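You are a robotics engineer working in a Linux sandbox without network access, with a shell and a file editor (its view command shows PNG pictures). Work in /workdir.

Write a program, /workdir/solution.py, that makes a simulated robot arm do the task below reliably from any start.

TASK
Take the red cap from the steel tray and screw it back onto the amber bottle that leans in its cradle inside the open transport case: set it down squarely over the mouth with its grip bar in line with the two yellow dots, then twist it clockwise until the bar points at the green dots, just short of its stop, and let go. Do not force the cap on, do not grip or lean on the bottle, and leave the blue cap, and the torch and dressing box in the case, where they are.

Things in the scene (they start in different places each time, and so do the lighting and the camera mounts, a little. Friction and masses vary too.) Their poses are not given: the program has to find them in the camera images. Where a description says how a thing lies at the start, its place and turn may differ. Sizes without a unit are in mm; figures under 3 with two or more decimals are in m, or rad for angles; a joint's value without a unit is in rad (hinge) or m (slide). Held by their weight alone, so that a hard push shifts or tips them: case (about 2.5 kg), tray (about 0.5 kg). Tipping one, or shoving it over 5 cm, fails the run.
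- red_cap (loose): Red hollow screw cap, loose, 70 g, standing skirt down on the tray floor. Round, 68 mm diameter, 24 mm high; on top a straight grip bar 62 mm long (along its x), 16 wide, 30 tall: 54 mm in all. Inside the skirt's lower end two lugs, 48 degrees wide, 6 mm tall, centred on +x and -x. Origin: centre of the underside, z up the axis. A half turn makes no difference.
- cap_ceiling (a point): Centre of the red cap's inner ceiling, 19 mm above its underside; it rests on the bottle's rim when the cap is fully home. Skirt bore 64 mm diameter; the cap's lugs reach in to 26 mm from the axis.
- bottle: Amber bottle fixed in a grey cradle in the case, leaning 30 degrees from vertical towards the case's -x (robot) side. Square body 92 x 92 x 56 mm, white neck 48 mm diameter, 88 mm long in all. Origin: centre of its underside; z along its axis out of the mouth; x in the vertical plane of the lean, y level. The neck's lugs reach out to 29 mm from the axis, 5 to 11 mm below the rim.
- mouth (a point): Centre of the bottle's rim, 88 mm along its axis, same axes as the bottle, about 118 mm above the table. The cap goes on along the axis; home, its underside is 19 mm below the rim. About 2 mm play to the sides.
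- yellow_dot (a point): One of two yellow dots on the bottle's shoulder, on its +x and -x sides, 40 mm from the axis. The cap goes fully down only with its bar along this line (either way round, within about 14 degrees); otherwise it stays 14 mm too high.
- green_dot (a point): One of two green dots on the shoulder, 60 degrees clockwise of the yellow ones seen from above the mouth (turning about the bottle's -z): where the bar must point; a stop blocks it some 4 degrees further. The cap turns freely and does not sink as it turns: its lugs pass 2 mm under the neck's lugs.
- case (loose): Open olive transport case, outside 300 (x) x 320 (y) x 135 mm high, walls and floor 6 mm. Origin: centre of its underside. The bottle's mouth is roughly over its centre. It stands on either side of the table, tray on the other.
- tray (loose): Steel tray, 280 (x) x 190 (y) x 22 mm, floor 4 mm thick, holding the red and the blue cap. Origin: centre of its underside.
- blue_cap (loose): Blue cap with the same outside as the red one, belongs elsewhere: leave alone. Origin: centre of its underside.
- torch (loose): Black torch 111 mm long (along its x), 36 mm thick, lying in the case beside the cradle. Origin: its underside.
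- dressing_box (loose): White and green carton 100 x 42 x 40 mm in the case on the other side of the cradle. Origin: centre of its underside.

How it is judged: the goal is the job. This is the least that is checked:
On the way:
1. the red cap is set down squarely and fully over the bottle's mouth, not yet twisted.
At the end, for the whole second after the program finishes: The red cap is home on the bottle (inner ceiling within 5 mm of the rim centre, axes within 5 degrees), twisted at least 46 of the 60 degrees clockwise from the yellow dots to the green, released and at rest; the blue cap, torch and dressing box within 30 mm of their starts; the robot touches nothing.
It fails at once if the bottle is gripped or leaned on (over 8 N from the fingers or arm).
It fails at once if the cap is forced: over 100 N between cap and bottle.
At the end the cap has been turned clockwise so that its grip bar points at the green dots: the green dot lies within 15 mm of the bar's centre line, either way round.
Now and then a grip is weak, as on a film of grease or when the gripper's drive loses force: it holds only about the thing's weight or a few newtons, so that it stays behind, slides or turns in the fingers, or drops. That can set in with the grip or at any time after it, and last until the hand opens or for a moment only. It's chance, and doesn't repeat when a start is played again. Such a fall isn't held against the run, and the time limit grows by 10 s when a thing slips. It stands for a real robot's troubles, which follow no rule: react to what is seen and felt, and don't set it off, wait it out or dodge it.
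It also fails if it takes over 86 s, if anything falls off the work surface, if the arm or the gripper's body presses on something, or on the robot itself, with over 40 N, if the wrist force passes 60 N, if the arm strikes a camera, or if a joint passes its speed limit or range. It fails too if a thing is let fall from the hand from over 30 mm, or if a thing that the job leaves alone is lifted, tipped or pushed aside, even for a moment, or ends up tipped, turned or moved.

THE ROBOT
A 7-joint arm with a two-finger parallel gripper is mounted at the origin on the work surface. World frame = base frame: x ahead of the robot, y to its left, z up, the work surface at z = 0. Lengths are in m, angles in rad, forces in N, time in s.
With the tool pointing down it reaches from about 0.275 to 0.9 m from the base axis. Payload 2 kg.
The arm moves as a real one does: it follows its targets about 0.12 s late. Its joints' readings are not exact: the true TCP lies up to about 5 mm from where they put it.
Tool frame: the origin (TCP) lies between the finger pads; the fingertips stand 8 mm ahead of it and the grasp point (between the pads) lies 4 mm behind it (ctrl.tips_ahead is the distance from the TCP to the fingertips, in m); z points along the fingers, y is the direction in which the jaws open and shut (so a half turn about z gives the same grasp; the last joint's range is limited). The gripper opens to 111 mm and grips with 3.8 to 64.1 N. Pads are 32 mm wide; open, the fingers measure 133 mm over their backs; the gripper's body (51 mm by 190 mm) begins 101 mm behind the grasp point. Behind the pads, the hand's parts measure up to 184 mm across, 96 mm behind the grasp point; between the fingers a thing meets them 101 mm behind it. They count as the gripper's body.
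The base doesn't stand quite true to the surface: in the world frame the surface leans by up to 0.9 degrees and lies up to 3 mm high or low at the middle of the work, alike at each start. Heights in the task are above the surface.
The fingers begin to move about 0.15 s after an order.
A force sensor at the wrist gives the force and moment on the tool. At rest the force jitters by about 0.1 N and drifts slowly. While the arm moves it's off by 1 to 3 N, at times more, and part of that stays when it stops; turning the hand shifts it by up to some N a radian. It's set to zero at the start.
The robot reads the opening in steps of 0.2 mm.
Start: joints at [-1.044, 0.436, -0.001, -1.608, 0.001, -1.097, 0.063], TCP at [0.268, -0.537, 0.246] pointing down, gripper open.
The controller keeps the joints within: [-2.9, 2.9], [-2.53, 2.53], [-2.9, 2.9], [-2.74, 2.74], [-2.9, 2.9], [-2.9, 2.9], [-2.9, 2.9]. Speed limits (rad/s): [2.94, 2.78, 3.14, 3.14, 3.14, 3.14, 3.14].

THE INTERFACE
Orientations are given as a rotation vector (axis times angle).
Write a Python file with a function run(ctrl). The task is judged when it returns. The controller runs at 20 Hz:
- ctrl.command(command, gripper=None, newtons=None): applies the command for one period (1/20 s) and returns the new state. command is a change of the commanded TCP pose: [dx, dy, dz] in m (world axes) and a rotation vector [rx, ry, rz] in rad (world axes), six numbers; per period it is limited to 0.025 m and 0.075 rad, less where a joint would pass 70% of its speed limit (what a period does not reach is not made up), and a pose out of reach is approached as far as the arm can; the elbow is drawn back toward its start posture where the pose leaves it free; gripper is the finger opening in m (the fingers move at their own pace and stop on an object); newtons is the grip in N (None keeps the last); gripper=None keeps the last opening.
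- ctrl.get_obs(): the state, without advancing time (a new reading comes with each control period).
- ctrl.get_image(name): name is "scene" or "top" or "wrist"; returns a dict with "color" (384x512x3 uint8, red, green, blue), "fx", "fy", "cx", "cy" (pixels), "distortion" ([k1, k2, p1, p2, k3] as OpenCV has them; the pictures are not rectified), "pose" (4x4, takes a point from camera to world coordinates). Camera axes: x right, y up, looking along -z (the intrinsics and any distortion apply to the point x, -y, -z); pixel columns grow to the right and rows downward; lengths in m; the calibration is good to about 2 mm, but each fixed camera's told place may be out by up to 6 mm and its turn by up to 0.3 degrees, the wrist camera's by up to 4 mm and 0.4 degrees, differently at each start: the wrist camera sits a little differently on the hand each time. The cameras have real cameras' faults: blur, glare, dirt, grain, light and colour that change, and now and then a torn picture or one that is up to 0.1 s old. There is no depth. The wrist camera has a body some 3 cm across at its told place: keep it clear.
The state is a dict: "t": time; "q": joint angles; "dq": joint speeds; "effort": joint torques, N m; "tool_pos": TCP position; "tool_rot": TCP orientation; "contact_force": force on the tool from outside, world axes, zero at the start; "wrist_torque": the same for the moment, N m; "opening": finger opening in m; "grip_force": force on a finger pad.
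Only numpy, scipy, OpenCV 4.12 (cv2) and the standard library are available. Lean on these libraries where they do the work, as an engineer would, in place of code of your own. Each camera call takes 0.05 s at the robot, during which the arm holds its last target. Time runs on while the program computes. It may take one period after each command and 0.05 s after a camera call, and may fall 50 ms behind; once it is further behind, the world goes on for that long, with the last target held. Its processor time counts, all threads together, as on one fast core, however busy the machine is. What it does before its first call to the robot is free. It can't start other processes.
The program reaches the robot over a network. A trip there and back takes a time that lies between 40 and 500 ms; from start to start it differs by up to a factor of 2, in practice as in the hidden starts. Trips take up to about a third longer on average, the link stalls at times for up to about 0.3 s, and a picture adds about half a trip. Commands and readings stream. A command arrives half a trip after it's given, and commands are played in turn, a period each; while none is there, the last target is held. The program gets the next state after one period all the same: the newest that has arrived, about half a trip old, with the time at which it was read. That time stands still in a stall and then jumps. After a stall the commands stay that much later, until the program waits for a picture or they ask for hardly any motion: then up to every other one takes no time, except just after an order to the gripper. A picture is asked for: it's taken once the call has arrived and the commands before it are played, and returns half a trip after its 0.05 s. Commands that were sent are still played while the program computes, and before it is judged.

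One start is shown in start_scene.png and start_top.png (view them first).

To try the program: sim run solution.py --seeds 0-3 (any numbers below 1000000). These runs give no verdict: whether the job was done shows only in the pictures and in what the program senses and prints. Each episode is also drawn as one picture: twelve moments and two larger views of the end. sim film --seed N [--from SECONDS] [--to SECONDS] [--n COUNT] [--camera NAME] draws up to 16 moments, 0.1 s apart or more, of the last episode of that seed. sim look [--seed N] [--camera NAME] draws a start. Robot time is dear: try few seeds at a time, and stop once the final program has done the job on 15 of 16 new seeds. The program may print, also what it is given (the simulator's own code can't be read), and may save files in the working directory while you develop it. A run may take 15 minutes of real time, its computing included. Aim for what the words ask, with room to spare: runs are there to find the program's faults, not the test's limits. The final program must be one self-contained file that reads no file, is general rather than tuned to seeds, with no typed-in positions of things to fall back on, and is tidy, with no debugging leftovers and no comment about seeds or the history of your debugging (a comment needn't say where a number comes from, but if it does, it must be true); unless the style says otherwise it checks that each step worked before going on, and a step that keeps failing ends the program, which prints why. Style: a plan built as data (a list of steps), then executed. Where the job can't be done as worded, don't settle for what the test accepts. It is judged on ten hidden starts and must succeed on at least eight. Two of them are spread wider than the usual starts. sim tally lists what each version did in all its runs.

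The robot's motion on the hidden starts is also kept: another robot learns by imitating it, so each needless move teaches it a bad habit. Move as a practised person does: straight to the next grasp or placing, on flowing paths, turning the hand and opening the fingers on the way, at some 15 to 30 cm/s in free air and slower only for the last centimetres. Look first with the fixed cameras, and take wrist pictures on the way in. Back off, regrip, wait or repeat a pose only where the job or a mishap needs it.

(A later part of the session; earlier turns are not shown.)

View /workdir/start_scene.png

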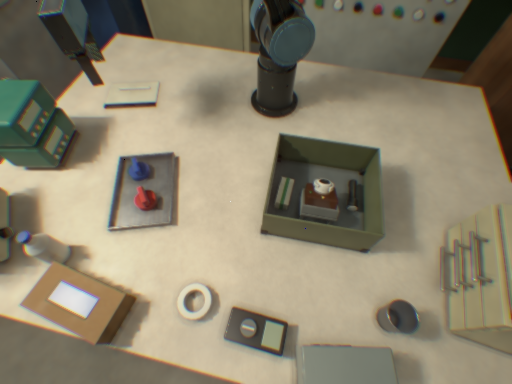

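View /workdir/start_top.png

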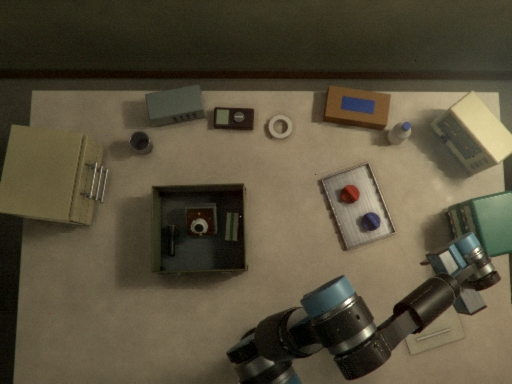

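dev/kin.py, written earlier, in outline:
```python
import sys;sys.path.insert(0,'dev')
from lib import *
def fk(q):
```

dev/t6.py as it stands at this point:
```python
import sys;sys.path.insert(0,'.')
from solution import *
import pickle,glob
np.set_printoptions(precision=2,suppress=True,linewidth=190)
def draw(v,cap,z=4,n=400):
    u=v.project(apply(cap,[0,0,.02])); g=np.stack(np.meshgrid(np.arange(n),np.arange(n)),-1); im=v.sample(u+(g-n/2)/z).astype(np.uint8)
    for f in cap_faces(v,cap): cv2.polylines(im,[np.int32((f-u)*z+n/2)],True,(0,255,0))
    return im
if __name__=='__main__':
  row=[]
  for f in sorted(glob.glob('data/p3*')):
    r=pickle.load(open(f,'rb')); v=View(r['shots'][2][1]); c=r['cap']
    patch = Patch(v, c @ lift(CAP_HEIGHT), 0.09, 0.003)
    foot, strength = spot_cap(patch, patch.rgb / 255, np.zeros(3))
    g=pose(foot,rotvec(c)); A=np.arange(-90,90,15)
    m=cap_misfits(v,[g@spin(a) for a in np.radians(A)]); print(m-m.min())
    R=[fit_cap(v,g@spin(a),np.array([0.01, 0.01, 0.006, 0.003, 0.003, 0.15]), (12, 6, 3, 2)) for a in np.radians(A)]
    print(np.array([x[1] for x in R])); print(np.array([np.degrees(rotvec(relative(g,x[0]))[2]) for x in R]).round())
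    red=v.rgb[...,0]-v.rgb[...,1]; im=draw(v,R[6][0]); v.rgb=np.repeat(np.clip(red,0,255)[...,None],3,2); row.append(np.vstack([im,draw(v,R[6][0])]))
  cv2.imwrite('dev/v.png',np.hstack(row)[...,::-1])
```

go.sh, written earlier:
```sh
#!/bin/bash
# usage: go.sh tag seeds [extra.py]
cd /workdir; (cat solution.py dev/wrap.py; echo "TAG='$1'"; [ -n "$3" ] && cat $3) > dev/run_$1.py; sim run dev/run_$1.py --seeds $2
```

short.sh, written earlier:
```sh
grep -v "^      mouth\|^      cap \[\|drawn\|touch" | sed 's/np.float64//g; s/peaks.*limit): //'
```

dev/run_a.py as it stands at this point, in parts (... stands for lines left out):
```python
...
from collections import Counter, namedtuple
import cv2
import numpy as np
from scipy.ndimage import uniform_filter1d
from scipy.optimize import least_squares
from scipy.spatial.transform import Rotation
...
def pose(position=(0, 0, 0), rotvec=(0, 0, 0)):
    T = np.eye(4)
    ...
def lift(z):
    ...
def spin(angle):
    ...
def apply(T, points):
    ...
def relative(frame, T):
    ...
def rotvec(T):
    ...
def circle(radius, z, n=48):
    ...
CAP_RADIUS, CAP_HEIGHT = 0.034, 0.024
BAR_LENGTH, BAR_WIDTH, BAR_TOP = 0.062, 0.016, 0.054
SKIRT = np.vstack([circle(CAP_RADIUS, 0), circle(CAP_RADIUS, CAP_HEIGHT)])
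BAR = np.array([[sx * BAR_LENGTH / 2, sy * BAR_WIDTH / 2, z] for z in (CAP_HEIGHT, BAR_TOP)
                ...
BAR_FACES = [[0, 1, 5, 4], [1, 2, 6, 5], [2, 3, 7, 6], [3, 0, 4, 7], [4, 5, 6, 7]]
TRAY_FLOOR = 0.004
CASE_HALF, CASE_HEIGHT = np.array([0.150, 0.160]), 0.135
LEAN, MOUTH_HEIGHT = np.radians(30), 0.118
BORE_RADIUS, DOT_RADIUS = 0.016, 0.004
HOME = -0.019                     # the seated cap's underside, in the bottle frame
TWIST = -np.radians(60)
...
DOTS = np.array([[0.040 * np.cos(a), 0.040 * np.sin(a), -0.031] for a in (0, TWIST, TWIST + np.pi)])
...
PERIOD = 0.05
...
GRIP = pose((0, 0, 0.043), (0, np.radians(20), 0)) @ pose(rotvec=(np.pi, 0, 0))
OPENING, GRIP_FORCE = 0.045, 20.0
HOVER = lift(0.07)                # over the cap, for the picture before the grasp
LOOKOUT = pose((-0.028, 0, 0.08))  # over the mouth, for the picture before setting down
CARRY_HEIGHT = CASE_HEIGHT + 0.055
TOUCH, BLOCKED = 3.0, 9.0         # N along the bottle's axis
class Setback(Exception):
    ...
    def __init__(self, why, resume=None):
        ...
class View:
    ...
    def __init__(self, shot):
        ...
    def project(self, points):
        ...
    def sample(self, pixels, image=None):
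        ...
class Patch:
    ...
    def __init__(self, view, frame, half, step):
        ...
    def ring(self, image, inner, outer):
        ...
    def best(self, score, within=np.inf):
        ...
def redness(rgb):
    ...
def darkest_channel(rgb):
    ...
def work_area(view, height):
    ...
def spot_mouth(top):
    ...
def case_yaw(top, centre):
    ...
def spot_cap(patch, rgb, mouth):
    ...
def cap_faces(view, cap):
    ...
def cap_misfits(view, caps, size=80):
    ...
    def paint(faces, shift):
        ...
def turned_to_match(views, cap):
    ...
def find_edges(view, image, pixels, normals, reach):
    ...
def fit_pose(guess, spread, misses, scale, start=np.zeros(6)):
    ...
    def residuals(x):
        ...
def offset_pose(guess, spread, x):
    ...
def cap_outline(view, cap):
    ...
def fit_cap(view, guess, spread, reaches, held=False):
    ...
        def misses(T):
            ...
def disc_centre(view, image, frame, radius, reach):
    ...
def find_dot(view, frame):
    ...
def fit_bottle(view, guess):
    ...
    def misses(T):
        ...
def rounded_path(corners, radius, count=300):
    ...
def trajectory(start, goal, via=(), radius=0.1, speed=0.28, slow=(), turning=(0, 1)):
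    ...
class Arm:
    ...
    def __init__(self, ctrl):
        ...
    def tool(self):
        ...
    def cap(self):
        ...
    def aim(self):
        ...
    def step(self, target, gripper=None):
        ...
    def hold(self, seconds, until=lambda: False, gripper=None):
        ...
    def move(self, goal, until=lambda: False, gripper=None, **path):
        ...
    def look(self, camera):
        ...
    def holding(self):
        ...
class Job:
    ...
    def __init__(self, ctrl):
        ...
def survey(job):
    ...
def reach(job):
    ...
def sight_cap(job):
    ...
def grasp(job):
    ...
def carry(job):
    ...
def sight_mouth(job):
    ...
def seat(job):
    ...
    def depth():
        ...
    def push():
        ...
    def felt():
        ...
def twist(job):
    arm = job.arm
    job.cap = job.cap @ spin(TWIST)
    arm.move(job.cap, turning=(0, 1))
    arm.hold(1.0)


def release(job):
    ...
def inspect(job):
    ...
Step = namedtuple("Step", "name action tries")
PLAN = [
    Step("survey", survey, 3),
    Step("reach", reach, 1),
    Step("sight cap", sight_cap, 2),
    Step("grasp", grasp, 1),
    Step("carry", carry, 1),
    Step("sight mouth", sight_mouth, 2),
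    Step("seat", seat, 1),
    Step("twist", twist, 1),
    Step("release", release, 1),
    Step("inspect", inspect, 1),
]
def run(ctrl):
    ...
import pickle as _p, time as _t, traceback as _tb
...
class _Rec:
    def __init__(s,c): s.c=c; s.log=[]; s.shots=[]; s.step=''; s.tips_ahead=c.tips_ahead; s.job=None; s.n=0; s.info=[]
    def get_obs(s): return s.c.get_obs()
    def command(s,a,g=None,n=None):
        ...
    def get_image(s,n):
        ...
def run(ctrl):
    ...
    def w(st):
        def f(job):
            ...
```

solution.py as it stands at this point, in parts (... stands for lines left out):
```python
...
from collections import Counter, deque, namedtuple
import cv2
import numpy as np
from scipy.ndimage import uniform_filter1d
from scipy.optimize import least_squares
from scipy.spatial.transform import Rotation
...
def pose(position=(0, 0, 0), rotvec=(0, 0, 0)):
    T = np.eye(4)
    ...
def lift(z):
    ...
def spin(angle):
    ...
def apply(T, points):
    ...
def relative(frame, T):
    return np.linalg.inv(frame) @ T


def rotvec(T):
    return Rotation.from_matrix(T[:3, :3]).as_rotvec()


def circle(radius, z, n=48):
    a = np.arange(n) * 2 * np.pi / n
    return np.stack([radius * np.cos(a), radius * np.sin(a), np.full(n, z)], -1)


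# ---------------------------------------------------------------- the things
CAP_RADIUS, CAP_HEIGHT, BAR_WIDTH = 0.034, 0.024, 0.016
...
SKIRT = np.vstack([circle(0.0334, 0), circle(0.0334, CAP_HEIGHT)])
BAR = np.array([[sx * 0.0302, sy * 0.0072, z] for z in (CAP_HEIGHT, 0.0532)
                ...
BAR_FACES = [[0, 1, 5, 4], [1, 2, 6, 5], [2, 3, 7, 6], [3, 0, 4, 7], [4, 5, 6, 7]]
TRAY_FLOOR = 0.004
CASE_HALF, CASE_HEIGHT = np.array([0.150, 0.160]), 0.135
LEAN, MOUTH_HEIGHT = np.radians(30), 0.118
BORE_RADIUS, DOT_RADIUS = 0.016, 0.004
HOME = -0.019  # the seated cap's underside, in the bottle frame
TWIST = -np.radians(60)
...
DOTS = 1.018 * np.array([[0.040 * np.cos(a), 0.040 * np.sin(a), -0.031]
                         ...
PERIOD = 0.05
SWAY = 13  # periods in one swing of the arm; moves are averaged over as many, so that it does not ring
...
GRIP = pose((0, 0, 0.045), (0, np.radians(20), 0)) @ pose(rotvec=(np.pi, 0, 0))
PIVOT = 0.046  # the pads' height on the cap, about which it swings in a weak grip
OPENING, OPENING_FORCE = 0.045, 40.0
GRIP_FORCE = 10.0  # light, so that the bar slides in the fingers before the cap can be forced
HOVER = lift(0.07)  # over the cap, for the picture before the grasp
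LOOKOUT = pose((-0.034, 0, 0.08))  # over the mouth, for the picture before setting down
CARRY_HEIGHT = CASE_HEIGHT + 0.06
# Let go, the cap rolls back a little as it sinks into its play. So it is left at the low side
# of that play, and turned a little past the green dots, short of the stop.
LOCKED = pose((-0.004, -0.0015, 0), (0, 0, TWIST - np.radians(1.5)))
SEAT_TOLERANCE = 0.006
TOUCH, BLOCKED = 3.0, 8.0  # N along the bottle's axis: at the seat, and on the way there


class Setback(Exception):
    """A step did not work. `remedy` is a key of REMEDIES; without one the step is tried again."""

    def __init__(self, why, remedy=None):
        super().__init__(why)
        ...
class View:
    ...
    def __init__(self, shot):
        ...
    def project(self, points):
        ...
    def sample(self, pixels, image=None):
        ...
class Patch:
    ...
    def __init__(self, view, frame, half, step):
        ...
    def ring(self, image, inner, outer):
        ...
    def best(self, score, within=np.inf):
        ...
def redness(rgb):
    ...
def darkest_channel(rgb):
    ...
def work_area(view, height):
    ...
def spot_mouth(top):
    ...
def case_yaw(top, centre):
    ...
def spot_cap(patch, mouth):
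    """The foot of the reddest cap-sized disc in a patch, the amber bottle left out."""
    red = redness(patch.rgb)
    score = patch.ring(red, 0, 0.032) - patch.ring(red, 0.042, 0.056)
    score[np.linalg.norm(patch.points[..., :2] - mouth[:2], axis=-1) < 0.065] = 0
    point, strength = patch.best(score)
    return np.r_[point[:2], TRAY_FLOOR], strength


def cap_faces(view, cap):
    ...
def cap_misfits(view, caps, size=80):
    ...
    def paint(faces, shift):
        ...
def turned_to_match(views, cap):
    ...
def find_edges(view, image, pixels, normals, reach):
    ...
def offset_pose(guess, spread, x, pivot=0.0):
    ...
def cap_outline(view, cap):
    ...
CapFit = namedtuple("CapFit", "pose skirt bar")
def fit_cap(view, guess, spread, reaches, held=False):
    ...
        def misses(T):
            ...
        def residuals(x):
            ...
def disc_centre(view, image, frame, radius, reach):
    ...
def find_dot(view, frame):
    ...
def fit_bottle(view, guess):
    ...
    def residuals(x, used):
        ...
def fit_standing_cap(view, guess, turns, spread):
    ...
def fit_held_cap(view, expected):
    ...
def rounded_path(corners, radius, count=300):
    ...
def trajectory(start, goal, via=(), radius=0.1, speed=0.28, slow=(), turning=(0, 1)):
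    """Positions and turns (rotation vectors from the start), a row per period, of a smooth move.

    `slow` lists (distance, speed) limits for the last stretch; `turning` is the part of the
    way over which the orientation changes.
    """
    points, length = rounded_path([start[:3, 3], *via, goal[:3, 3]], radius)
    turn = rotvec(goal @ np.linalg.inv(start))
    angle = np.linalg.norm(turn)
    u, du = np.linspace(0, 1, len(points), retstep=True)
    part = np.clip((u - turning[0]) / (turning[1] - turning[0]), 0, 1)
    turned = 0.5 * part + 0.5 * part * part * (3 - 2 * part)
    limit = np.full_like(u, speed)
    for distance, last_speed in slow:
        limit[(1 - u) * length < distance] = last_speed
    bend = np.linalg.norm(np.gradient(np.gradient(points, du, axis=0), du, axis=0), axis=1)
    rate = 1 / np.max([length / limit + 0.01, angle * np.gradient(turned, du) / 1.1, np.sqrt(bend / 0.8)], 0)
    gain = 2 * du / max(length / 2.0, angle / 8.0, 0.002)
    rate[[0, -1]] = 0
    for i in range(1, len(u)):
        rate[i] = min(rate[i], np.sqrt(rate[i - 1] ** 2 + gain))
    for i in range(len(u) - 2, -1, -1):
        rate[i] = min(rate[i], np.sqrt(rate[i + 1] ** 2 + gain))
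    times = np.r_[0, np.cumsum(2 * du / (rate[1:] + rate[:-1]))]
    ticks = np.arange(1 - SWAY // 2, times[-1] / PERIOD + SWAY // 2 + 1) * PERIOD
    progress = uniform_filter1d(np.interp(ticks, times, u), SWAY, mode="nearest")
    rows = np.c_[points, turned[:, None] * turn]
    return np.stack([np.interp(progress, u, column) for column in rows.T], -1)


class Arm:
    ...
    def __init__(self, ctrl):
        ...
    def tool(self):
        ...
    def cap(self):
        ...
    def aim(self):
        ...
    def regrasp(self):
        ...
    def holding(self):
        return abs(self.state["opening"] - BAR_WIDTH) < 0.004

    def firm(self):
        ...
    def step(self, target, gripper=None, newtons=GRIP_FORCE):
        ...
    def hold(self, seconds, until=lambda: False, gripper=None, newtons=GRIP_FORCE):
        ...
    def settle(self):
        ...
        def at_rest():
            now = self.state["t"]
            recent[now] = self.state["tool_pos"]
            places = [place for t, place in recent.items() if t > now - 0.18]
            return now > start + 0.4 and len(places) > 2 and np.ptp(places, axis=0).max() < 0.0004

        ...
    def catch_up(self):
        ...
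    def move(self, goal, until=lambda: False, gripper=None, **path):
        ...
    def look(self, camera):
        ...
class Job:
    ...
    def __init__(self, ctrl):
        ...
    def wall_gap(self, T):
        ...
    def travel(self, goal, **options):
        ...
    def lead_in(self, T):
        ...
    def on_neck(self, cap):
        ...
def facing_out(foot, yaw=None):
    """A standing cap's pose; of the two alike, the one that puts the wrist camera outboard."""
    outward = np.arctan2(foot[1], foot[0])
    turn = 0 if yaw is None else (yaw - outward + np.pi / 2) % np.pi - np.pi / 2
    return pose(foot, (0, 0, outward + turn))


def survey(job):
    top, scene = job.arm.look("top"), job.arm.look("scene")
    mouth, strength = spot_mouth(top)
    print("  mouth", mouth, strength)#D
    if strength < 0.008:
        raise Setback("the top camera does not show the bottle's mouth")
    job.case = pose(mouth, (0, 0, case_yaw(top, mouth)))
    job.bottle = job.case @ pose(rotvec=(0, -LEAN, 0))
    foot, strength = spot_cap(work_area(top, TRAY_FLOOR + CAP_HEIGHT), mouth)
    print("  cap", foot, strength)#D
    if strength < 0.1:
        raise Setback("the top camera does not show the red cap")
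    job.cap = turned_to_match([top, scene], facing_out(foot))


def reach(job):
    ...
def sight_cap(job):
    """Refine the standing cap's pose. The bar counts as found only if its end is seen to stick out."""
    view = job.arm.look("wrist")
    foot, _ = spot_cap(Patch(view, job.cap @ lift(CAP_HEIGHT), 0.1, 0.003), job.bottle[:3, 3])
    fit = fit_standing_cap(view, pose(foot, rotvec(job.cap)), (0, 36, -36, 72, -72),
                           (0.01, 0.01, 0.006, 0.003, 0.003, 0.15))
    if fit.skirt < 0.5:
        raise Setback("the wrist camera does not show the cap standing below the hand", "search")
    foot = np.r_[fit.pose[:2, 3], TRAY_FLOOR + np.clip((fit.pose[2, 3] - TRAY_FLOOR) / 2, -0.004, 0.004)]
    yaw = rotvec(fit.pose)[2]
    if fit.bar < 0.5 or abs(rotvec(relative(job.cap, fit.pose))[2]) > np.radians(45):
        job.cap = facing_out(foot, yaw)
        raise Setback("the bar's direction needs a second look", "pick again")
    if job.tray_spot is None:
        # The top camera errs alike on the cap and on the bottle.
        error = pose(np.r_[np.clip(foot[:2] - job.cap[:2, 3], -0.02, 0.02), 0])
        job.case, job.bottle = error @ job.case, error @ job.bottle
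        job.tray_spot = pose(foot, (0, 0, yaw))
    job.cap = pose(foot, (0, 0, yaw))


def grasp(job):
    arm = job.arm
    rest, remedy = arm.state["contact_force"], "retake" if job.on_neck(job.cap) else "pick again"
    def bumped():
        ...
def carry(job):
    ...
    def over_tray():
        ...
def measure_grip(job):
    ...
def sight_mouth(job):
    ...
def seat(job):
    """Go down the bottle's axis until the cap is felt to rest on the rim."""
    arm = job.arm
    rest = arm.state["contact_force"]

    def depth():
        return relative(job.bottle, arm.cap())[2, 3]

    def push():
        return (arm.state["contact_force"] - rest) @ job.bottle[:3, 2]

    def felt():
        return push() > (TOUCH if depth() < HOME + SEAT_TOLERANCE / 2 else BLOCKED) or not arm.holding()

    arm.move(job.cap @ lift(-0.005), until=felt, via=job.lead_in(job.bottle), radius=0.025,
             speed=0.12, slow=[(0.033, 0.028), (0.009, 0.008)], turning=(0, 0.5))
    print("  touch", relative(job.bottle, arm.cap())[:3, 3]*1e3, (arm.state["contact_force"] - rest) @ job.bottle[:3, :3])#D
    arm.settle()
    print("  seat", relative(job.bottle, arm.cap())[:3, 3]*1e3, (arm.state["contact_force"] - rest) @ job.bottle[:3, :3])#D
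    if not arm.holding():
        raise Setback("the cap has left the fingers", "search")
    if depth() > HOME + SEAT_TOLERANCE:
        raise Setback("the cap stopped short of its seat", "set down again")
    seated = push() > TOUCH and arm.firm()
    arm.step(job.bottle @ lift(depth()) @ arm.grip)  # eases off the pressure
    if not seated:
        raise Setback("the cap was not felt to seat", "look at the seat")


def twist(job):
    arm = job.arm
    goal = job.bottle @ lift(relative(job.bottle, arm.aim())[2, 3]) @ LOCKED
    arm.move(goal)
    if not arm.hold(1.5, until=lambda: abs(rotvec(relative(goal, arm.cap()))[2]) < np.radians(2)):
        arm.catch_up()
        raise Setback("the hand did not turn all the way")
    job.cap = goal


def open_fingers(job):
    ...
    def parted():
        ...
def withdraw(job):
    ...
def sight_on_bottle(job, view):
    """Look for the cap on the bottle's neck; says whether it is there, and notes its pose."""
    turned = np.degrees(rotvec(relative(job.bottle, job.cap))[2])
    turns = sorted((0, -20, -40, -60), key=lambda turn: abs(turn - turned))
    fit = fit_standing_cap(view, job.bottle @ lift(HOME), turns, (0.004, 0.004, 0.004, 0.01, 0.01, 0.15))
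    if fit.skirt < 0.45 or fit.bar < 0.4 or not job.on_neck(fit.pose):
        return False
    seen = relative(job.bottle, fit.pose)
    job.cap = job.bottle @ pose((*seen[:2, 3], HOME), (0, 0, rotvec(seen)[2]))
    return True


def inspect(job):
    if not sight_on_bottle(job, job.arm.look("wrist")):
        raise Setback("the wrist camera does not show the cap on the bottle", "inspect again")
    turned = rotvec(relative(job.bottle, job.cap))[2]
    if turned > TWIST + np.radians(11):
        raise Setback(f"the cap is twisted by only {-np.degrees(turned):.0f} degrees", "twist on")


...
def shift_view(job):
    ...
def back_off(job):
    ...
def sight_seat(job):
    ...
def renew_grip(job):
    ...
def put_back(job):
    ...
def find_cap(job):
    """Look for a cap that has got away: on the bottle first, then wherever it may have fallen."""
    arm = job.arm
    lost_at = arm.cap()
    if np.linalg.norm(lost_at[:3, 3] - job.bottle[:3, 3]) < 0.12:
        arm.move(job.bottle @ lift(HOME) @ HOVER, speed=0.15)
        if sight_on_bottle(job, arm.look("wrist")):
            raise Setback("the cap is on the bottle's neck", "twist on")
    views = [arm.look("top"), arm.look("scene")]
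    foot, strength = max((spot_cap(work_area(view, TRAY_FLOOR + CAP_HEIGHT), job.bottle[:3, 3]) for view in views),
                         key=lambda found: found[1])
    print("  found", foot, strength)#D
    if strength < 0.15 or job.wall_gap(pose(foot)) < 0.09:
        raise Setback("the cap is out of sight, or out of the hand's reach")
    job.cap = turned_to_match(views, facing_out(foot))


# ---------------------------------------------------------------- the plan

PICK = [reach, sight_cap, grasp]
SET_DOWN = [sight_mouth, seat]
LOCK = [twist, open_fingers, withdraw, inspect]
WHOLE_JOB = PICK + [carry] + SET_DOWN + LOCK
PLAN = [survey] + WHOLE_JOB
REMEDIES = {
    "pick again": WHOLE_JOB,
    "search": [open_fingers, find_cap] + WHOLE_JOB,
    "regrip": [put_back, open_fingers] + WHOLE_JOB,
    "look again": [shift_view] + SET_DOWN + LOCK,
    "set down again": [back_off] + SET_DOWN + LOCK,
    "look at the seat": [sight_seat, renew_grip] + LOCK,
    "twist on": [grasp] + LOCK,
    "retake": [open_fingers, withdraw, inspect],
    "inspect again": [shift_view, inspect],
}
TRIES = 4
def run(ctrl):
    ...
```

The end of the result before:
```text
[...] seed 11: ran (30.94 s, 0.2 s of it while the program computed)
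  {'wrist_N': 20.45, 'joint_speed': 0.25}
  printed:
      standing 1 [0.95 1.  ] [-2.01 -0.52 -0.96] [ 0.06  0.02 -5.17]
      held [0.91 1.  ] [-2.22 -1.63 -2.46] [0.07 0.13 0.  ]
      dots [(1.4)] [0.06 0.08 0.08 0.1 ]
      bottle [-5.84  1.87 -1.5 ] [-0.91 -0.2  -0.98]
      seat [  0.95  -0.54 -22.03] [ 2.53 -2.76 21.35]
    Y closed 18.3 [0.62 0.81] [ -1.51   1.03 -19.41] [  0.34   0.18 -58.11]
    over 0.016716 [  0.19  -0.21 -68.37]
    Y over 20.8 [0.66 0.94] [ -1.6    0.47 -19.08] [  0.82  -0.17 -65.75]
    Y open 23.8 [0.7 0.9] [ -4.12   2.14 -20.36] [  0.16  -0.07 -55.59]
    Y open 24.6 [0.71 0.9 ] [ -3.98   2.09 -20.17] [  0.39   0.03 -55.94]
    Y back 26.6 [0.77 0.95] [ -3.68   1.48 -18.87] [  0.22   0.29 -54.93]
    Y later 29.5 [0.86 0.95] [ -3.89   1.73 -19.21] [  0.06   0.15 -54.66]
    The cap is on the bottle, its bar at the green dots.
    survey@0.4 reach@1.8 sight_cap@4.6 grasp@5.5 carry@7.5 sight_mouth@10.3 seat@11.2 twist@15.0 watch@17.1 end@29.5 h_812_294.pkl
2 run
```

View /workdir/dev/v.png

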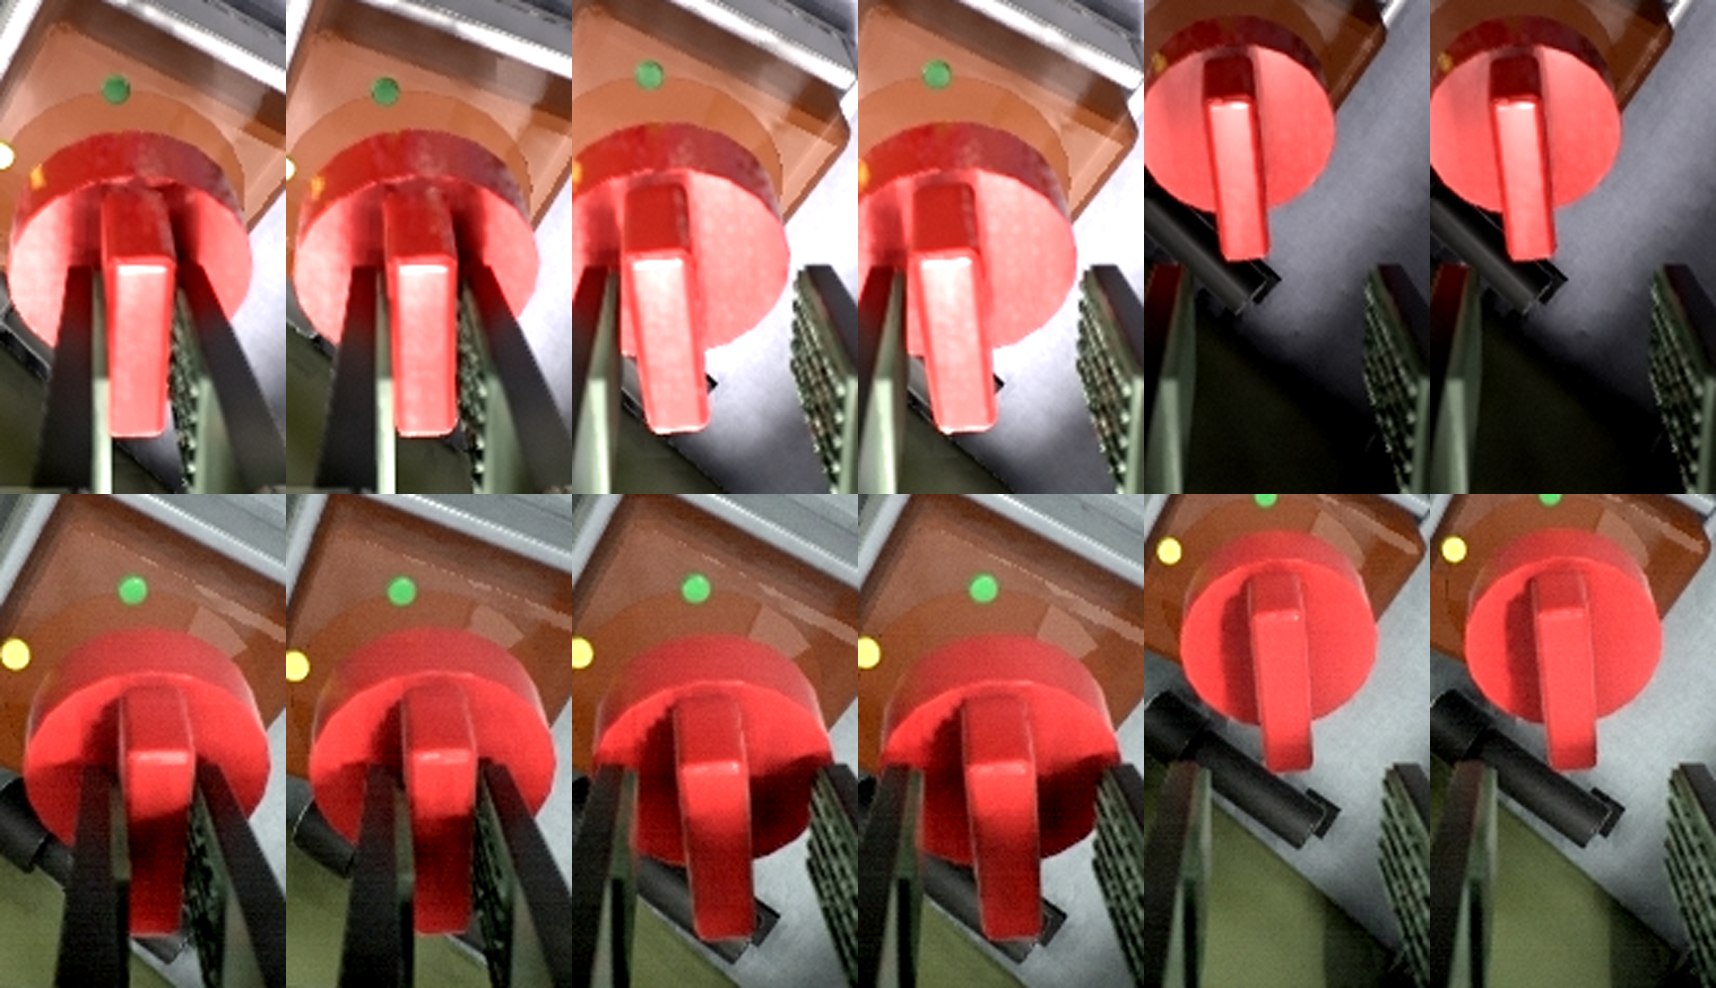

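```bash
cd /workdir; python3 - <<'E'
exec(open('dev/ed.py').read())
span("# Let go, the cap rolls","SEAT_TOLERANCE","")
rep("SEAT_TOLERANCE = 0.006\n","SEAT_TOLERANCE = 0.006\nSPRING = 0.002  # how far the arm gives before the bar slides in the fingers\n")
rep("TOUCH, BLOCKED = 3.0, 8.0","TOUCH, BLOCKED = 4.0, 8.0")
rep("@ LOCKED","@ spin(TWIST)")
rep("TWIST + np.radians(11)","TWIST + np.radians(13)")
rep('return abs(self.state["opening"] - BAR_WIDTH) < 0.004','return -0.004 < self.state["opening"] - BAR_WIDTH < 0.008')
rep("now > start + 0.4 and","now > start + 0.7 and")
span("    arm.move(job.cap @ lift(-0.005)","def twist",'''    if not arm.move(job.cap @ lift(-0.005), until=felt, via=job.lead_in(job.bottle), radius=0.025,
                    speed=0.12, slow=[(0.033, 0.028), (0.009, 0.009)], turning=(0, 0.5)):
        arm.hold(1.0, until=felt)
    print("  seat", relative(job.bottle, arm.cap())[:3, 3]*1e3, (arm.state["contact_force"] - rest) @ job.bottle[:3, :3], relative(job.bottle, arm.aim())[2, 3]*1e3)#D
    if not arm.holding():
        raise Setback("the cap has left the fingers", "search")
    if depth() > HOME + SEAT_TOLERANCE:
        raise Setback("the cap stopped short of its seat", "set down again")
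    seated = push() > TOUCH and arm.firm()
    # The readings come late, so the hand has gone on a little: take the pressure off again.
    arm.step(job.bottle @ lift(min(depth(), relative(job.bottle, arm.aim())[2, 3] + SPRING)) @ arm.grip)
    if not seated:
        raise Setback("the cap was not felt to seat", "look at the seat")


''')
save()
E
cat > dev/ext.py <<'E'
import sys;sys.path.insert(0,'dev');sys.path.insert(0,'.')
import kin,itertools
import solution as S
from solution import *
np.set_printoptions(precision=2,suppress=True,linewidth=190)
W=np.array([0,0,1,0,0,0,0])
class C:
    def __init__(s): s.q=kin.Q0.copy(); s.T=kin.fk(s.q)[0]; s.Q=[s.q]; s.err=0; s.P=[]; s.maxstep=0
    def get_obs(s): return dict(tool_pos=s.T[:3,3].copy(),tool_rot=rotvec(s.T))
    def get_image(s,n): return dict(color=np.zeros((2,2,3)),fx=1,fy=1,cx=0,cy=0,distortion=[0]*5,pose=np.eye(4))
    def command(s,a,g,n):
        T=pose(s.T[:3,3]+a[:3],a[3:]); T[:3,:3]=T[:3,:3]@s.T[:3,:3]; s.T=T; s.maxstep=max(s.maxstep,np.linalg.norm(a[3:])/.075,np.linalg.norm(a[:3])/.025)
        s.q=kin.ikstep(s.q,T,.07,W); s.Q.append(s.q); s.err=max(s.err,np.linalg.norm(kin.fk(s.q)[0][:3,3]-T[:3,3])); s.P.append(T); return s.get_obs()
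rng=np.random.default_rng(int(sys.argv[1]));bad=0
for i in range(45):
    sd=rng.choice([-1,1]); pick=lambda a,b: a+(b-a)*rng.beta(.5,.5)
    cap=np.array([pick(.33,.72),sd*pick(.05,.38),.004]); m=np.array([pick(.38,.69),-sd*pick(.06,.39),.118]); yaw=np.radians(pick(-22,22))
    c=C(); j=Job(c); j.case=pose(m,(0,0,yaw)); j.bottle=j.case@pose(rotvec=(0,-LEAN,0)); j.cap=facing_out(cap,rng.uniform(-2,2))
    if j.wall_gap(j.cap)<.1: continue
    a=j.arm; marks=[]
    reach(j); marks.append(len(c.Q)); a.hold(1); a.move(j.cap,speed=.15); a.hold(.6); n0=len(c.P); j.travel(j.bottle@LOOKOUT); n1=len(c.P); marks.append(len(c.Q)); a.hold(1); a.move(j.bottle@lift(HOME),speed=.04); marks.append(len(c.Q)); a.move(j.bottle@lift(HOME)@spin(TWIST)); a.hold(.7); a.move(a.aim()@HOVER,speed=.18)
    Q=np.array(c.Q); v=np.abs(np.diff(Q,axis=0))/.05/kin.VL
    def clear(Ts,pts):
        p=np.vstack([apply(np.linalg.inv(pose(np.r_[m[:2],0],(0,0,yaw)))@T,pts) for T in Ts]); d=np.abs(np.max(np.abs(p[:,:2])-CASE_HALF,1)); return np.min(np.hypot(d,np.maximum(p[:,2]-.135,0)))
    body=np.array([[x,y,-.105] for x in(-.0255,.0255) for y in(-.095,0,.095)]+[[x,y,.008] for x in (-.016,.016) for y in (-.034,.034)])
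    cl=clear(c.P[n0:n1],apply(np.linalg.inv(GRIP),SKIRT)),clear(c.P,body)
    flag=(np.abs(Q).max(0)>kin.LIM-.05).any() or v.max()>.68 or c.err>.002 or min(cl)<.015 or c.maxstep>1
    print('!!' if flag else '  ',cap[:2],m[:2],'%4.0f'%np.degrees(yaw),'|q|',np.abs(Q).max(0)[3:],'v %.2f j%d @%d'%(v.max(),v.max(0).argmax()+1,v.max(1).argmax()),marks,'err %.3f'%c.err,np.array(cl)*100,'%.2f'%c.maxstep)
E
python3 dev/ext.py 0 > dev/o0 & python3 dev/ext.py 1 > dev/o1; wait; cat dev/o0; grep '!!' dev/o1; wc -l dev/o1
cat > dev/t12.py <<'E'
import sys;sys.path.insert(0,'dev')
from t6 import *
seen=set()
for f in sorted(glob.glob('data/[c-g]_*')):
    k=f.split('_')[1]
    if k in seen: continue
    seen.add(k); r=pickle.load(open(f,'rb')); top,sc=[View(s[2]) for s in r['shots'][:2]]; m,_=spot_mouth(top); out=[]
    for v in (top,sc):
        A=work_area(v,.028); p,s=spot_cap(A,m); A.rgb[np.linalg.norm(A.points[...,:2]-p[:2],axis=-1)<.06]=.5; p2,s2=spot_cap(A,m); out+=[p[:2],'%.2f'%s,'2nd',p2[:2]-m[:2],'%.2f |'%s2]
    print(*out)
E
python3 dev/t12.py
```

```text
   [0.46 0.07] [ 0.54 -0.3 ]    1 |q| [1.99 0.6  1.24 0.74] v 0.25 j1 @156 [67, 173, 258] err 0.000 [3.32 6.28] 0.80
!! [0.34 0.29] [ 0.62 -0.31]  -15 |q| [2.53 0.69 1.17 6.49] v 1.28 j7 @67 [86, 216, 301] err 0.000 [2.23 6.28] 0.80
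   [ 0.71 -0.07] [0.39 0.09]   19 |q| [2.43 0.85 1.29 1.04] v 0.32 j5 @282 [72, 183, 268] err 0.000 [3.83 4.63] 0.80
   [0.65 0.31] [ 0.66 -0.07]   -8 |q| [2.01 0.61 1.22 1.11] v 0.22 j5 @313 [90, 210, 295] err 0.000 [3.24 6.28] 0.80
   [0.34 0.32] [ 0.44 -0.06]   22 |q| [2.26 0.68 1.28 0.78] v 0.34 j7 @177 [83, 192, 277] err 0.000 [3.21 6.28] 0.80
   [0.33 0.05] [ 0.39 -0.33]  -19 |q| [2.27 0.69 1.16 0.82] v 0.46 j7 @154 [65, 171, 256] err 0.000 [3.17 6.28] 0.80
   [ 0.41 -0.16] [0.63 0.13]   -8 |q| [2.01 0.51 1.2  0.93] v 0.36 j7 @138 [52, 155, 240] err 0.000 [3.25 3.92] 0.80
   [ 0.71 -0.1 ] [0.38 0.13]  -22 |q| [2.54 0.4  1.28 2.3 ] v 0.61 j1 @327 [66, 180, 265] err 0.000 [3.83 6.28] 0.80
   [ 0.38 -0.37] [0.69 0.21]   16 |q| [1.94 0.56 1.31 0.48] v 0.21 j5 @264 [37, 161, 246] err 0.000 [2.2  6.28] 0.80
   [0.6  0.06] [ 0.61 -0.21]  -15 |q| [1.94 0.63 1.13 0.97] v 0.22 j5 @295 [77, 192, 277] err 0.000 [3.72 6.28] 0.80
   [0.68 0.22] [ 0.38 -0.39]   12 |q| [2.02 0.5  1.23 1.35] v 0.45 j7 @190 [83, 215, 300] err 0.000 [2.77 6.28] 0.80
   [0.69 0.21] [ 0.69 -0.16]  -14 |q| [1.87 0.57 1.4  0.79] v 0.21 j5 @298 [83, 195, 280] err 0.000 [3.33 6.28] 0.80
   [0.35 0.31] [ 0.68 -0.23]   18 |q| [2.18 0.53 1.28 0.83] v 0.23 j1 @183 [83, 207, 292] err 0.000 [2.68 6.28] 0.80
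   [0.4 0.2] [ 0.69 -0.36]   10 |q| [2.29 0.59 1.23 0.94] v 0.24 j7 @305 [82, 206, 291] err 0.000 [2.67 6.28] 0.80
   [0.43 0.2 ] [ 0.69 -0.33]   10 |q| [2.01 0.51 1.25 0.77] v 0.26 j7 @171 [76, 197, 282] err 0.000 [2.73 6.28] 0.80
   [ 0.72 -0.33] [0.67 0.2 ]   20 |q| [1.8  0.59 1.84 0.38] v 0.32 j4 @134 [56, 174, 259] err 0.000 [2.85 6.28] 0.80
   [ 0.34 -0.31] [0.48 0.1 ]   21 |q| [2.31 0.77 1.23 0.39] v 0.26 j5 @247 [40, 148, 233] err 0.000 [2.57 6.28] 0.80
   [ 0.34 -0.22] [0.68 0.39]    5 |q| [2.12 0.47 1.16 1.19] v 0.24 j7 @18 [46, 174, 259] err 0.000 [2.3  6.28] 0.80
   [0.55 0.38] [ 0.63 -0.08]    2 |q| [2.09 0.64 1.31 0.82] v 0.22 j5 @311 [91, 208, 293] err 0.000 [2.97 6.28] 0.80
   [ 0.67 -0.08] [0.57 0.37]  -22 |q| [1.92 0.32 1.36 2.28] v 0.30 j7 @284 [65, 181, 266] err 0.000 [3.33 6.28] 0.80
   [0.72 0.24] [ 0.41 -0.21]  -20 |q| [2.3  0.8  1.71 0.35] v 0.33 j4 @165 [86, 206, 291] err 0.000 [2.85 6.28] 0.80
   [0.35 0.37] [ 0.51 -0.38]   21 |q| [2.16 0.48 1.29 1.32] v 0.37 j7 @193 [87, 223, 308] err 0.000 [2.49 6.28] 0.80
   [ 0.64 -0.38] [0.38 0.38]   -8 |q| [2.24 0.29 1.61 2.4 ] v 0.33 j7 @292 [50, 189, 274] err 0.000 [2.56 6.28] 0.80
   [ 0.36 -0.18] [0.68 0.29]   -3 |q| [2.1  0.36 1.17 1.19] v 0.25 j7 @144 [50, 168, 253] err 0.000 [2.5  6.28] 0.80
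   [0.59 0.29] [ 0.41 -0.37]   -9 |q| [2.1  0.62 1.47 0.83] v 0.31 j7 @197 [85, 214, 299] err 0.000 [2.58 6.28] 0.80
   [0.62 0.3 ] [ 0.54 -0.07]   22 |q| [2.07 0.64 1.21 1.03] v 0.21 j1 @186 [88, 201, 286] err 0.000 [3.6  6.28] 0.80
   [0.58 0.17] [ 0.55 -0.14]    4 |q| [2.07 0.67 1.36 0.68] v 0.33 j7 @164 [77, 181, 266] err 0.000 [3.55 3.54] 0.80
   [0.54 0.23] [ 0.52 -0.3 ]  -13 |q| [2.04 0.65 1.25 0.68] v 0.25 j1 @183 [80, 199, 284] err 0.000 [2.82 6.28] 0.80
   [ 0.69 -0.05] [0.39 0.25]  -19 |q| [2.39 0.32 1.58 2.51] v 0.41 j7 @165 [68, 183, 268] err 0.000 [3.94 6.28] 0.80
   [0.38 0.23] [ 0.58 -0.34]   18 |q| [2.13 0.51 1.26 1.12] v 0.26 j1 @177 [78, 202, 287] err 0.000 [2.68 6.28] 0.80
   [0.55 0.29] [ 0.66 -0.39]   -5 |q| [2.11 0.56 1.12 1.05] v 0.21 j7 @316 [87, 217, 302] err 0.000 [2.58 6.28] 0.80
   [0.58 0.28] [ 0.41 -0.15]   -8 |q| [2.33 0.79 1.28 1.03] v 0.30 j7 @184 [85, 200, 285] err 0.000 [2.99 6.28] 0.80
   [0.69 0.05] [ 0.54 -0.25]  -21 |q| [2.02 0.68 1.37 0.76] v 0.24 j5 @286 [73, 183, 268] err 0.000 [3.46 6.28] 0.80
   [ 0.55 -0.07] [0.61 0.36]  -20 |q| [1.86 0.34 1.28 2.11] v 0.43 j7 @151 [61, 174, 259] err 0.000 [3.04 6.28] 0.80
   [ 0.68 -0.07] [0.42 0.35]   22 |q| [2.19 0.66 1.36 1.  ] v 0.28 j5 @289 [67, 185, 270] err 0.000 [2.91 6.28] 0.80
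   [0.59 0.32] [ 0.68 -0.09]  -13 |q| [1.93 0.58 1.54 0.56] v 0.24 j6 @170 [87, 195, 280] err 0.000 [3.17 6.28] 0.80
38 dev/o1
[0.44 0.3 ] 0.44 2nd [-0.38 -0.31] 0.15 | [0.46 0.28] 0.12 2nd [ 0.03 -0.06] 0.04 |
[ 0.58 -0.25] 0.56 2nd [0.06 0.04] 0.18 | [ 0.57 -0.24] 0.38 2nd [-0.31 -0.56] 0.04 |
[0.64 0.16] 0.40 2nd [0.06 0.03] 0.12 | [0.65 0.17] 0.35 2nd [ 0.01 -0.06] 0.07 |
[ 0.61 -0.23] 0.54 2nd [0.06 0.01] 0.06 | [ 0.6  -0.24] 0.32 2nd [ 0.38 -0.46] 0.04 |
[0.58 0.3 ] 0.28 2nd [0.06 0.01] 0.06 | [0.59 0.3 ] 0.24 2nd [ 0.02 -0.07] 0.11 |
[ 0.48 -0.31] 0.47 2nd [0.06 0.01] 0.12 | [ 0.48 -0.31] 0.28 2nd [ 0.24 -0.32] 0.04 |
[0.64 0.27] 0.46 2nd [0.06 0.03] 0.15 | [0.65 0.28] 0.39 2nd [ 0.01 -0.06] 0.09 |
[0.38 0.27] 0.54 2nd [ 0.06 -0.02] 0.11 | [0.39 0.27] 0.17 2nd [ 0.03 -0.06] 0.07 |
[0.62 0.29] 0.47 2nd [-0.4  -0.35] 0.11 | [0.62 0.28] 0.32 2nd [ 0.01 -0.06] 0.06 |
[0.46 0.24] 0.36 2nd [ 0.06 -0.03] 0.07 | [0.45 0.24] 0.31 2nd [ 0.01 -0.06] 0.08 |
[ 0.51 -0.3 ] 0.58 2nd [0.05 0.04] 0.16 | [ 0.52 -0.29] 0.13 2nd [0.01 0.06] 0.05 |
[0.55 0.26] 0.41 2nd [0.06 0.03] 0.10 | [0.55 0.25] 0.33 2nd [ 0.   -0.07] 0.08 |
[ 0.47 -0.26] 0.46 2nd [0.06 0.03] 0.08 | [ 0.47 -0.26] 0.36 2nd [0.01 0.4 ] 0.06 |
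[ 0.57 -0.16] 0.28 2nd [0.06 0.01] 0.05 | [ 0.58 -0.16] 0.29 2nd [-0.34 -0.73] 0.05 |
[0.51 0.13] 0.53 2nd [0.06 0.01] 0.07 | [0.52 0.13] 0.43 2nd [ 0.03 -0.06] 0.09 |
[ 0.38 -0.2 ] 0.36 2nd [0.06 0.04] 0.13 | [ 0.4 -0.2] 0.34 2nd [-0.29 -0.76] 0.04 |
```

```bash
cd /workdir; cat > dev/t13.py <<'E'
import sys;sys.path.insert(0,'dev')
from t6 import *
seen=set();A=[]
for f in sorted(glob.glob('data/[d-g]_*')):
    k=f.split('_')[1]; r=pickle.load(open(f,'rb')); I={}
    for i in r['info']: I.setdefault(i[0],i)
    if k in seen or 'seat' not in I: continue
    seen.add(k); t=I['seat'][2][:3,3]; A.append(np.r_[t-I['survey'][2][:3,3],t-I['sight_cap'][2][:3,3],np.sign(t[1])*1e-3]*1e3); print(A[-1])
print(np.mean(A,0),np.std(A,0))
E
python3 dev/t13.py
```

```text
[ 2.5  -8.85 -1.55 -5.81 -5.34 -1.55 -1.  ]
[ 5.88  0.14 -2.49 -1.9   8.15 -2.49  1.  ]
[ -4.96  -3.03   0.09 -13.42  -3.56   0.09  -1.  ]
[  0.17 -10.24   2.22  -4.36  -0.99   2.22  -1.  ]
[ 0.9   0.66 -3.19  0.02  5.35 -3.19  1.  ]
[ -8.57 -12.39   1.05  -5.53 -14.47   1.05  -1.  ]
[-3.32 -1.8  -0.98 -4.18  1.12 -0.98  1.  ]
[ -5.07  -5.38   3.84 -14.86 -10.62   3.84  -1.  ]
[ -2.44 -13.73   1.57 -11.99  -6.31   1.57  -1.  ]
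[ -9.01 -12.05   1.97 -10.37  -5.55   1.97  -1.  ]
[ 5.51 -0.09 -4.93 -3.56  2.73 -4.93  1.  ]
[ 1.87  0.62 -0.84 -6.01  9.85 -0.84  1.  ]
[-1.38 -5.51 -0.27 -6.83 -1.64 -0.27 -0.17] [4.78 5.39 2.43 4.52 7.09 2.43 0.99]
```

```bash
cd /workdir; python3 - <<'E'
exec(open('dev/ed.py').read())
span("    if job.tray_spot is None:\n        # The top","def grasp",'''    job.cap = pose(foot, (0, 0, yaw))
    if job.tray_spot is None:
        job.tray_spot = job.cap


''')
rep('''    angle = np.linalg.norm(turn)
    u, du''','''    sweep = heading(goal) - heading(start)
    if abs(sweep) > np.pi / 2 and sweep * turn[2] < 0:  # the short way round would wind up the last joint
        turn *= 1 - 2 * np.pi / np.linalg.norm(turn)
    angle = np.linalg.norm(turn)
    u, du''')
rep('''def circle(''','''def heading(T):
    return np.arctan2(T[1, 0], T[0, 0])


def circle(''')
rep("outward = np.arctan2(foot[1], foot[0])","outward = 0.5 * np.arctan2(foot[1], foot[0])")
rep("yaw = rotvec(fit.pose)[2]","yaw = heading(fit.pose)")
rep("abs(rotvec(relative(job.cap, fit.pose))[2])","abs(heading(relative(job.cap, fit.pose)))")
rep("abs(rotvec(relative(goal, arm.cap()))[2])","abs(heading(relative(goal, arm.cap())))")
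rep("np.degrees(rotvec(relative(job.bottle, job.cap))[2])","np.degrees(heading(relative(job.bottle, job.cap)))")
rep("turned = rotvec(relative(job.bottle, job.cap))[2]","turned = heading(relative(job.bottle, job.cap))")
rep("(0, 0, rotvec(seen)[2])","(0, 0, heading(seen))")
rep("axis=-1) < 0.065] = 0","axis=-1) < 0.09] = 0")
span("    foot, strength = spot_cap(work_area(top","def reach",'''    job.cap = locate_cap([top, scene], mouth)


''')
rep("def survey(job):",'''def locate_cap(views, mouth):
    """The standing cap's rough pose, from the fixed cameras."""
    found = []
    for view in views:
        found.append(spot_cap(work_area(view, TRAY_FLOOR + CAP_HEIGHT), mouth))
        if found[-1][1] > 0.25:
            break
    foot, strength = max(found, key=lambda spot: spot[1])
    print("  cap", foot, strength)#D
    if strength < 0.1:
        raise Setback("the fixed cameras do not show the red cap")
    return turned_to_match(views, facing_out(foot))


def survey(job):''')
span('    views = [arm.look("top"), arm.look("scene")]','# ---------------------------------------------------------------- the plan','''    job.cap = locate_cap([arm.look("top"), arm.look("scene")], job.bottle[:3, 3])
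    if job.wall_gap(job.cap) < 0.09:
        raise Setback("the cap has fallen in or against the case, where the hand cannot take it")


''')
save()
E
python3 dev/ext.py 0 | grep -c '!!'
cat > dev/x_t1.py <<'E'
# wrong bar direction, then a sideways error at the mouth, then a short twist
_o=set()
def before(name,job):
    global TWIST
    if name=='inspect': TWIST=-np.radians(60)
    if name in _o: return
    _o.add(name)
    if name=='reach': job.cap=facing_out(job.cap[:3,3],heading(job.cap)+1.2)
    if name=='seat':
        d=np.random.default_rng().choice(4); e=pose([(.008,0,0),(-.008,0,0),(0,.008,0),(0.005,-.005,0)][d]); print('OFFSET',e[:3,3]*1e3); job.bottle=job.bottle@e; job.cap=job.cap@e
    if name=='twist': TWIST=-np.radians(33)
E
cat > dev/x_t2.py <<'E'
# cap left behind at the lift, then a weak drive while seating
_c=Counter(); _m=dict(weak=False,done=False)
def before(name,job): _c[name]+=1
def inject(s,a,g,n):
    if s.step=='carry' and _c['carry']==1:
        if s.n==4: return a,0.0185,n
        if s.n==12: return a,0.0,n
    if s.step=='seat' and not _m['done']: _m['weak']=True
    if _m['weak'] and g: _m.update(weak=False,done=True)
    return a,g,(3.8 if _m['weak'] else n)
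E
dev/go.sh i 16-18 dev/x_t1.py | bash dev/short.sh; dev/go.sh j 19-20 dev/x_t2.py | bash dev/short.sh
```

```text
0
seed 16: ran (30.79 s, 0.42 s of it while the program computed)
  {'wrist_N': 19.09, 'joint_speed': 0.25}
  printed:
      standing 3 [0.95 1.  ] [ 1.05 -3.35  1.98] [ -0.18  -0.02 -66.92]
    sight_cap: the bar's direction needs a second look
      standing 1 [1. 1.] [-0.65 -1.87  1.48] [ 0.04  0.03 -0.58]
      held [0.93 1.  ] [-0.66  0.07  0.31] [-0.22 -0.32  0.01]
      dots [] [0.06 0.09 0.12 0.46]
      dots [(2.4)] [0.06 0.09 0.12 0.46]
      bottle [0.3  6.06 0.93] [-1.16 -0.16 -0.53]
    OFFSET [-8.  0.  0.]
      seat [ 0.21 -0.93 -2.11] [-1.45 -0.96  9.  ] -13.51020845250195
    seat: the cap stopped short of its seat
      held [0.9 1. ] [0.68 0.16 0.42] [ 0.06 -0.65  0.01]
      dots [(2.4)] [0.09 0.06 0.14 0.23]
      bottle [ 7.74  0.17 -0.46] [-0.2  -0.46 -0.21]
      seat [  1.06  -0.41 -19.7 ] [-0.86  1.09  5.7 ] -23.297819332163794
      standing 1 [0.81 1.  ] [-1.71  1.07  0.54] [  0.59  -0.11 -33.85]
    inspect: the cap is twisted by only 34 degrees
      standing 1 [0.95 0.9 ] [-0.02 -1.68  5.53] [  0.38   0.27 -53.61]
    The cap is on the bottle, its bar at the green dots.
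    survey@0.3 reach@1.5 sight_cap@4.3 reach@5.0 sight_cap@7.0 grasp@7.7 carry@9.7 sight_mouth@12.2 seat@13.0 back_off@14.8 sight_mouth@16.4 seat@17.1 twist@20.1 open_fingers@21.5 withdraw@22.0 inspect@23.1 grasp@23.8 twist@25.7 open_fingers@27.0 withdraw@27.5 inspect@28.7 end@29.4 i_217_580.pkl
seed 17: ran (32.4 s, 0.69 s of it while the program computed)
  {'wrist_N': 20.54, 'joint_speed': 0.34}
  printed:
      standing 3 [0.79 0.95] [-2.84 -1.54  1.37] [ -0.03   0.03 -68.01]
    sight_cap: the bar's direction needs a second look
      standing 1 [1. 1.] [-1.3   0.82  0.07] [ 0.01  0.   -4.63]
      held [0.83 1.  ] [-4.33  0.1  -3.07] [-0.04  0.24  0.02]
      dots [(1.1)] [0.09 0.08 0.1  0.08]
      bottle [11.45 -8.98 -5.33] [-0.5  -0.36 -0.88]
    OFFSET [0. 8. 0.]
      seat [  0.84  -0.29 -10.41] [0.91 2.49 9.42] -18.50330323489402
    seat: the cap stopped short of its seat
      held [0.84 1.  ] [-6.32 -0.62  1.49] [-0.24 -0.22 -0.01]
      swung [0.85 1.  ] [-8.74 -0.63  2.06] [-0.46  8.89  0.01]
      dots [(0.2)] [0.06 0.11 0.08 0.12]
      bottle [-0.08 -7.99 -0.16] [-0.08  0.08 -0.01]
      seat [  1.28  -0.76 -17.28] [-1.43  0.62  4.73] -21.3802268374266
      standing 1 [0.84 1.  ] [-1.76 -0.81  1.07] [  0.7   -0.28 -34.61]
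    inspect: the cap is twisted by only 35 degrees
      standing 4 [0.72 0.52] [-3.07 -3.67  3.65] [  0.45  -0.41 -53.18]
    The cap is on the bottle, its bar at the green dots.
    survey@0.3 reach@1.4 sight_cap@3.6 reach@4.4 sight_cap@7.1 grasp@7.9 carry@9.8 sight_mouth@13.0 seat@13.7 back_off@16.1 sight_mouth@17.7 seat@18.7 twist@21.4 open_fingers@22.9 withdraw@23.4 inspect@24.5 grasp@25.2 twist@27.1 open_fingers@28.5 withdraw@29.1 inspect@30.2 end@31.0 i_941_589.pkl
seed 18: ran (33.15 s, 0.42 s of it while the program computed)
  {'wrist_N': 19.9, 'joint_speed': 0.25}
  printed:
      standing 3 [0.77 0.96] [ 0.8  -2.45 -0.09] [ -0.     0.03 -69.2 ]
    sight_cap: the bar's direction needs a second look
      standing 1 [0.84 1.  ] [-1.    2.12 -0.93] [-0.04  0.04 -2.63]
      held [0.9  0.86] [-1.41 -0.29  1.24] [0.24 0.46 0.01]
      dots [(1.4)] [0.07 0.17 0.06 0.06]
      bottle [ -2.24 -12.46   4.49] [-0.84  0.35 -0.98]
    OFFSET [0. 8. 0.]
      seat [ 1.19 -0.59 -0.53] [-0.1   1.2   8.16] -12.263954714456377
    seat: the cap stopped short of its seat
      held [0.87 1.  ] [-0.59 -2.26  0.56] [-0.14  0.23  0.02]
      dots [(0.0)] [0.08 0.1  0.07 0.04]
      bottle [ 0.14 -7.85 -0.09] [-0.09 -0.08  0.06]
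      seat [  0.06  -1.2  -15.43] [ 0.42 -0.51  9.03] -20.734681773033504
      standing 1 [0.75 0.86] [-2.27 -0.72  2.77] [  0.47   0.05 -34.17]
    inspect: the cap is twisted by only 34 degrees
      standing 1 [0.7  0.86] [-0.91 -2.85  6.99] [  1.07  -0.02 -55.62]
    The cap is on the bottle, its bar at the green dots.
    survey@0.3 reach@1.5 sight_cap@5.4 reach@6.4 sight_cap@9.2 grasp@9.8 carry@11.7 sight_mouth@14.8 seat@15.6 back_off@17.4 sight_mouth@19.0 seat@19.7 twist@22.3 open_fingers@23.7 withdraw@24.3 inspect@25.4 grasp@26.1 twist@28.0 open_fingers@29.4 withdraw@29.9 inspect@31.0 end@31.7 i_190_585.pkl
3 run
seed 19: ran (28.27 s, 0.26 s of it while the program computed)
  {'wrist_N': 10.36, 'joint_speed': 0.24}
  printed:
      standing 1 [0.95 1.  ] [-2.74 -1.65 -3.43] [-0.02  0.02  0.09]
    carry: the cap has left the fingers
      standing 1 [0.87 1.  ] [-3.53 -1.74 -3.35] [ 0.03  0.05 -1.51]
      held [0.95 1.  ] [-1.18  1.11 -3.24] [-0.42 -0.04 -0.  ]
      dots [(3.7)] [0.12 0.07 0.12 0.13]
      bottle [ -8.71 -13.05   4.24] [-1.17 -0.62 -1.42]
      seat [  0.73  -0.47 -19.9 ] [2.03 1.01 8.43] -23.63219340670683
    seat: the cap was not felt to seat
      held [0.87 1.  ] [-1.58  1.63 -0.6 ] [-0.26 -0.09  0.02]
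      standing 1 [0.95 1.  ] [-2.55 -1.05  0.4 ] [  0.16   0.25 -55.3 ]
    The cap is on the bottle, its bar at the green dots.
    survey@0.4 reach@1.7 sight_cap@5.3 grasp@6.2 carry@8.2 reach@10.0 sight_cap@10.9 grasp@11.7 carry@13.7 sight_mouth@16.6 seat@17.4 sight_seat@20.4 renew_grip@21.1 twist@22.3 open_fingers@24.3 withdraw@24.9 inspect@26.0 end@26.8 j_487_623.pkl
seed 20: ran (27.04 s, 0.28 s of it while the program computed)
  {'wrist_N': 10.13, 'joint_speed': 0.26}
  printed:
      standing 1 [0.83 1.  ] [-5.53 -0.75 -1.68] [-0.    0.03 -3.01]
    carry: the cap has left the fingers
      standing 1 [0.89 1.  ] [-7.68 -0.19 -1.94] [ 0.   -0.01 -0.97]
      held [0.87 0.86] [ 1.13 -1.01  0.31] [0.05 0.15 0.04]
      dots [] [0.06 0.19 0.07 0.58]
      dots [(0.9)] [0.06 0.19 0.07 0.58]
      bottle [1.27 0.76 2.32] [-0.47  0.44 -1.03]
      seat [  0.28  -0.56 -18.57] [1.34 1.19 7.84] -22.780282471083545
    seat: the cap was not felt to seat
      held [0.79 1.  ] [-0.12 -0.5   0.86] [ 0.05 -0.11 -0.  ]
      standing 1 [0.91 1.  ] [-4.93  0.03 -2.09] [  0.39  -0.27 -52.89]
    The cap is on the bottle, its bar at the green dots.
    survey@0.3 reach@1.4 sight_cap@5.2 grasp@6.0 carry@8.0 reach@9.6 sight_cap@10.5 grasp@11.2 carry@13.1 sight_mouth@16.0 seat@16.8 sight_seat@19.6 renew_grip@20.2 twist@21.4 open_fingers@23.2 withdraw@23.8 inspect@24.9 end@25.6 j_358_624.pkl
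2 run
```

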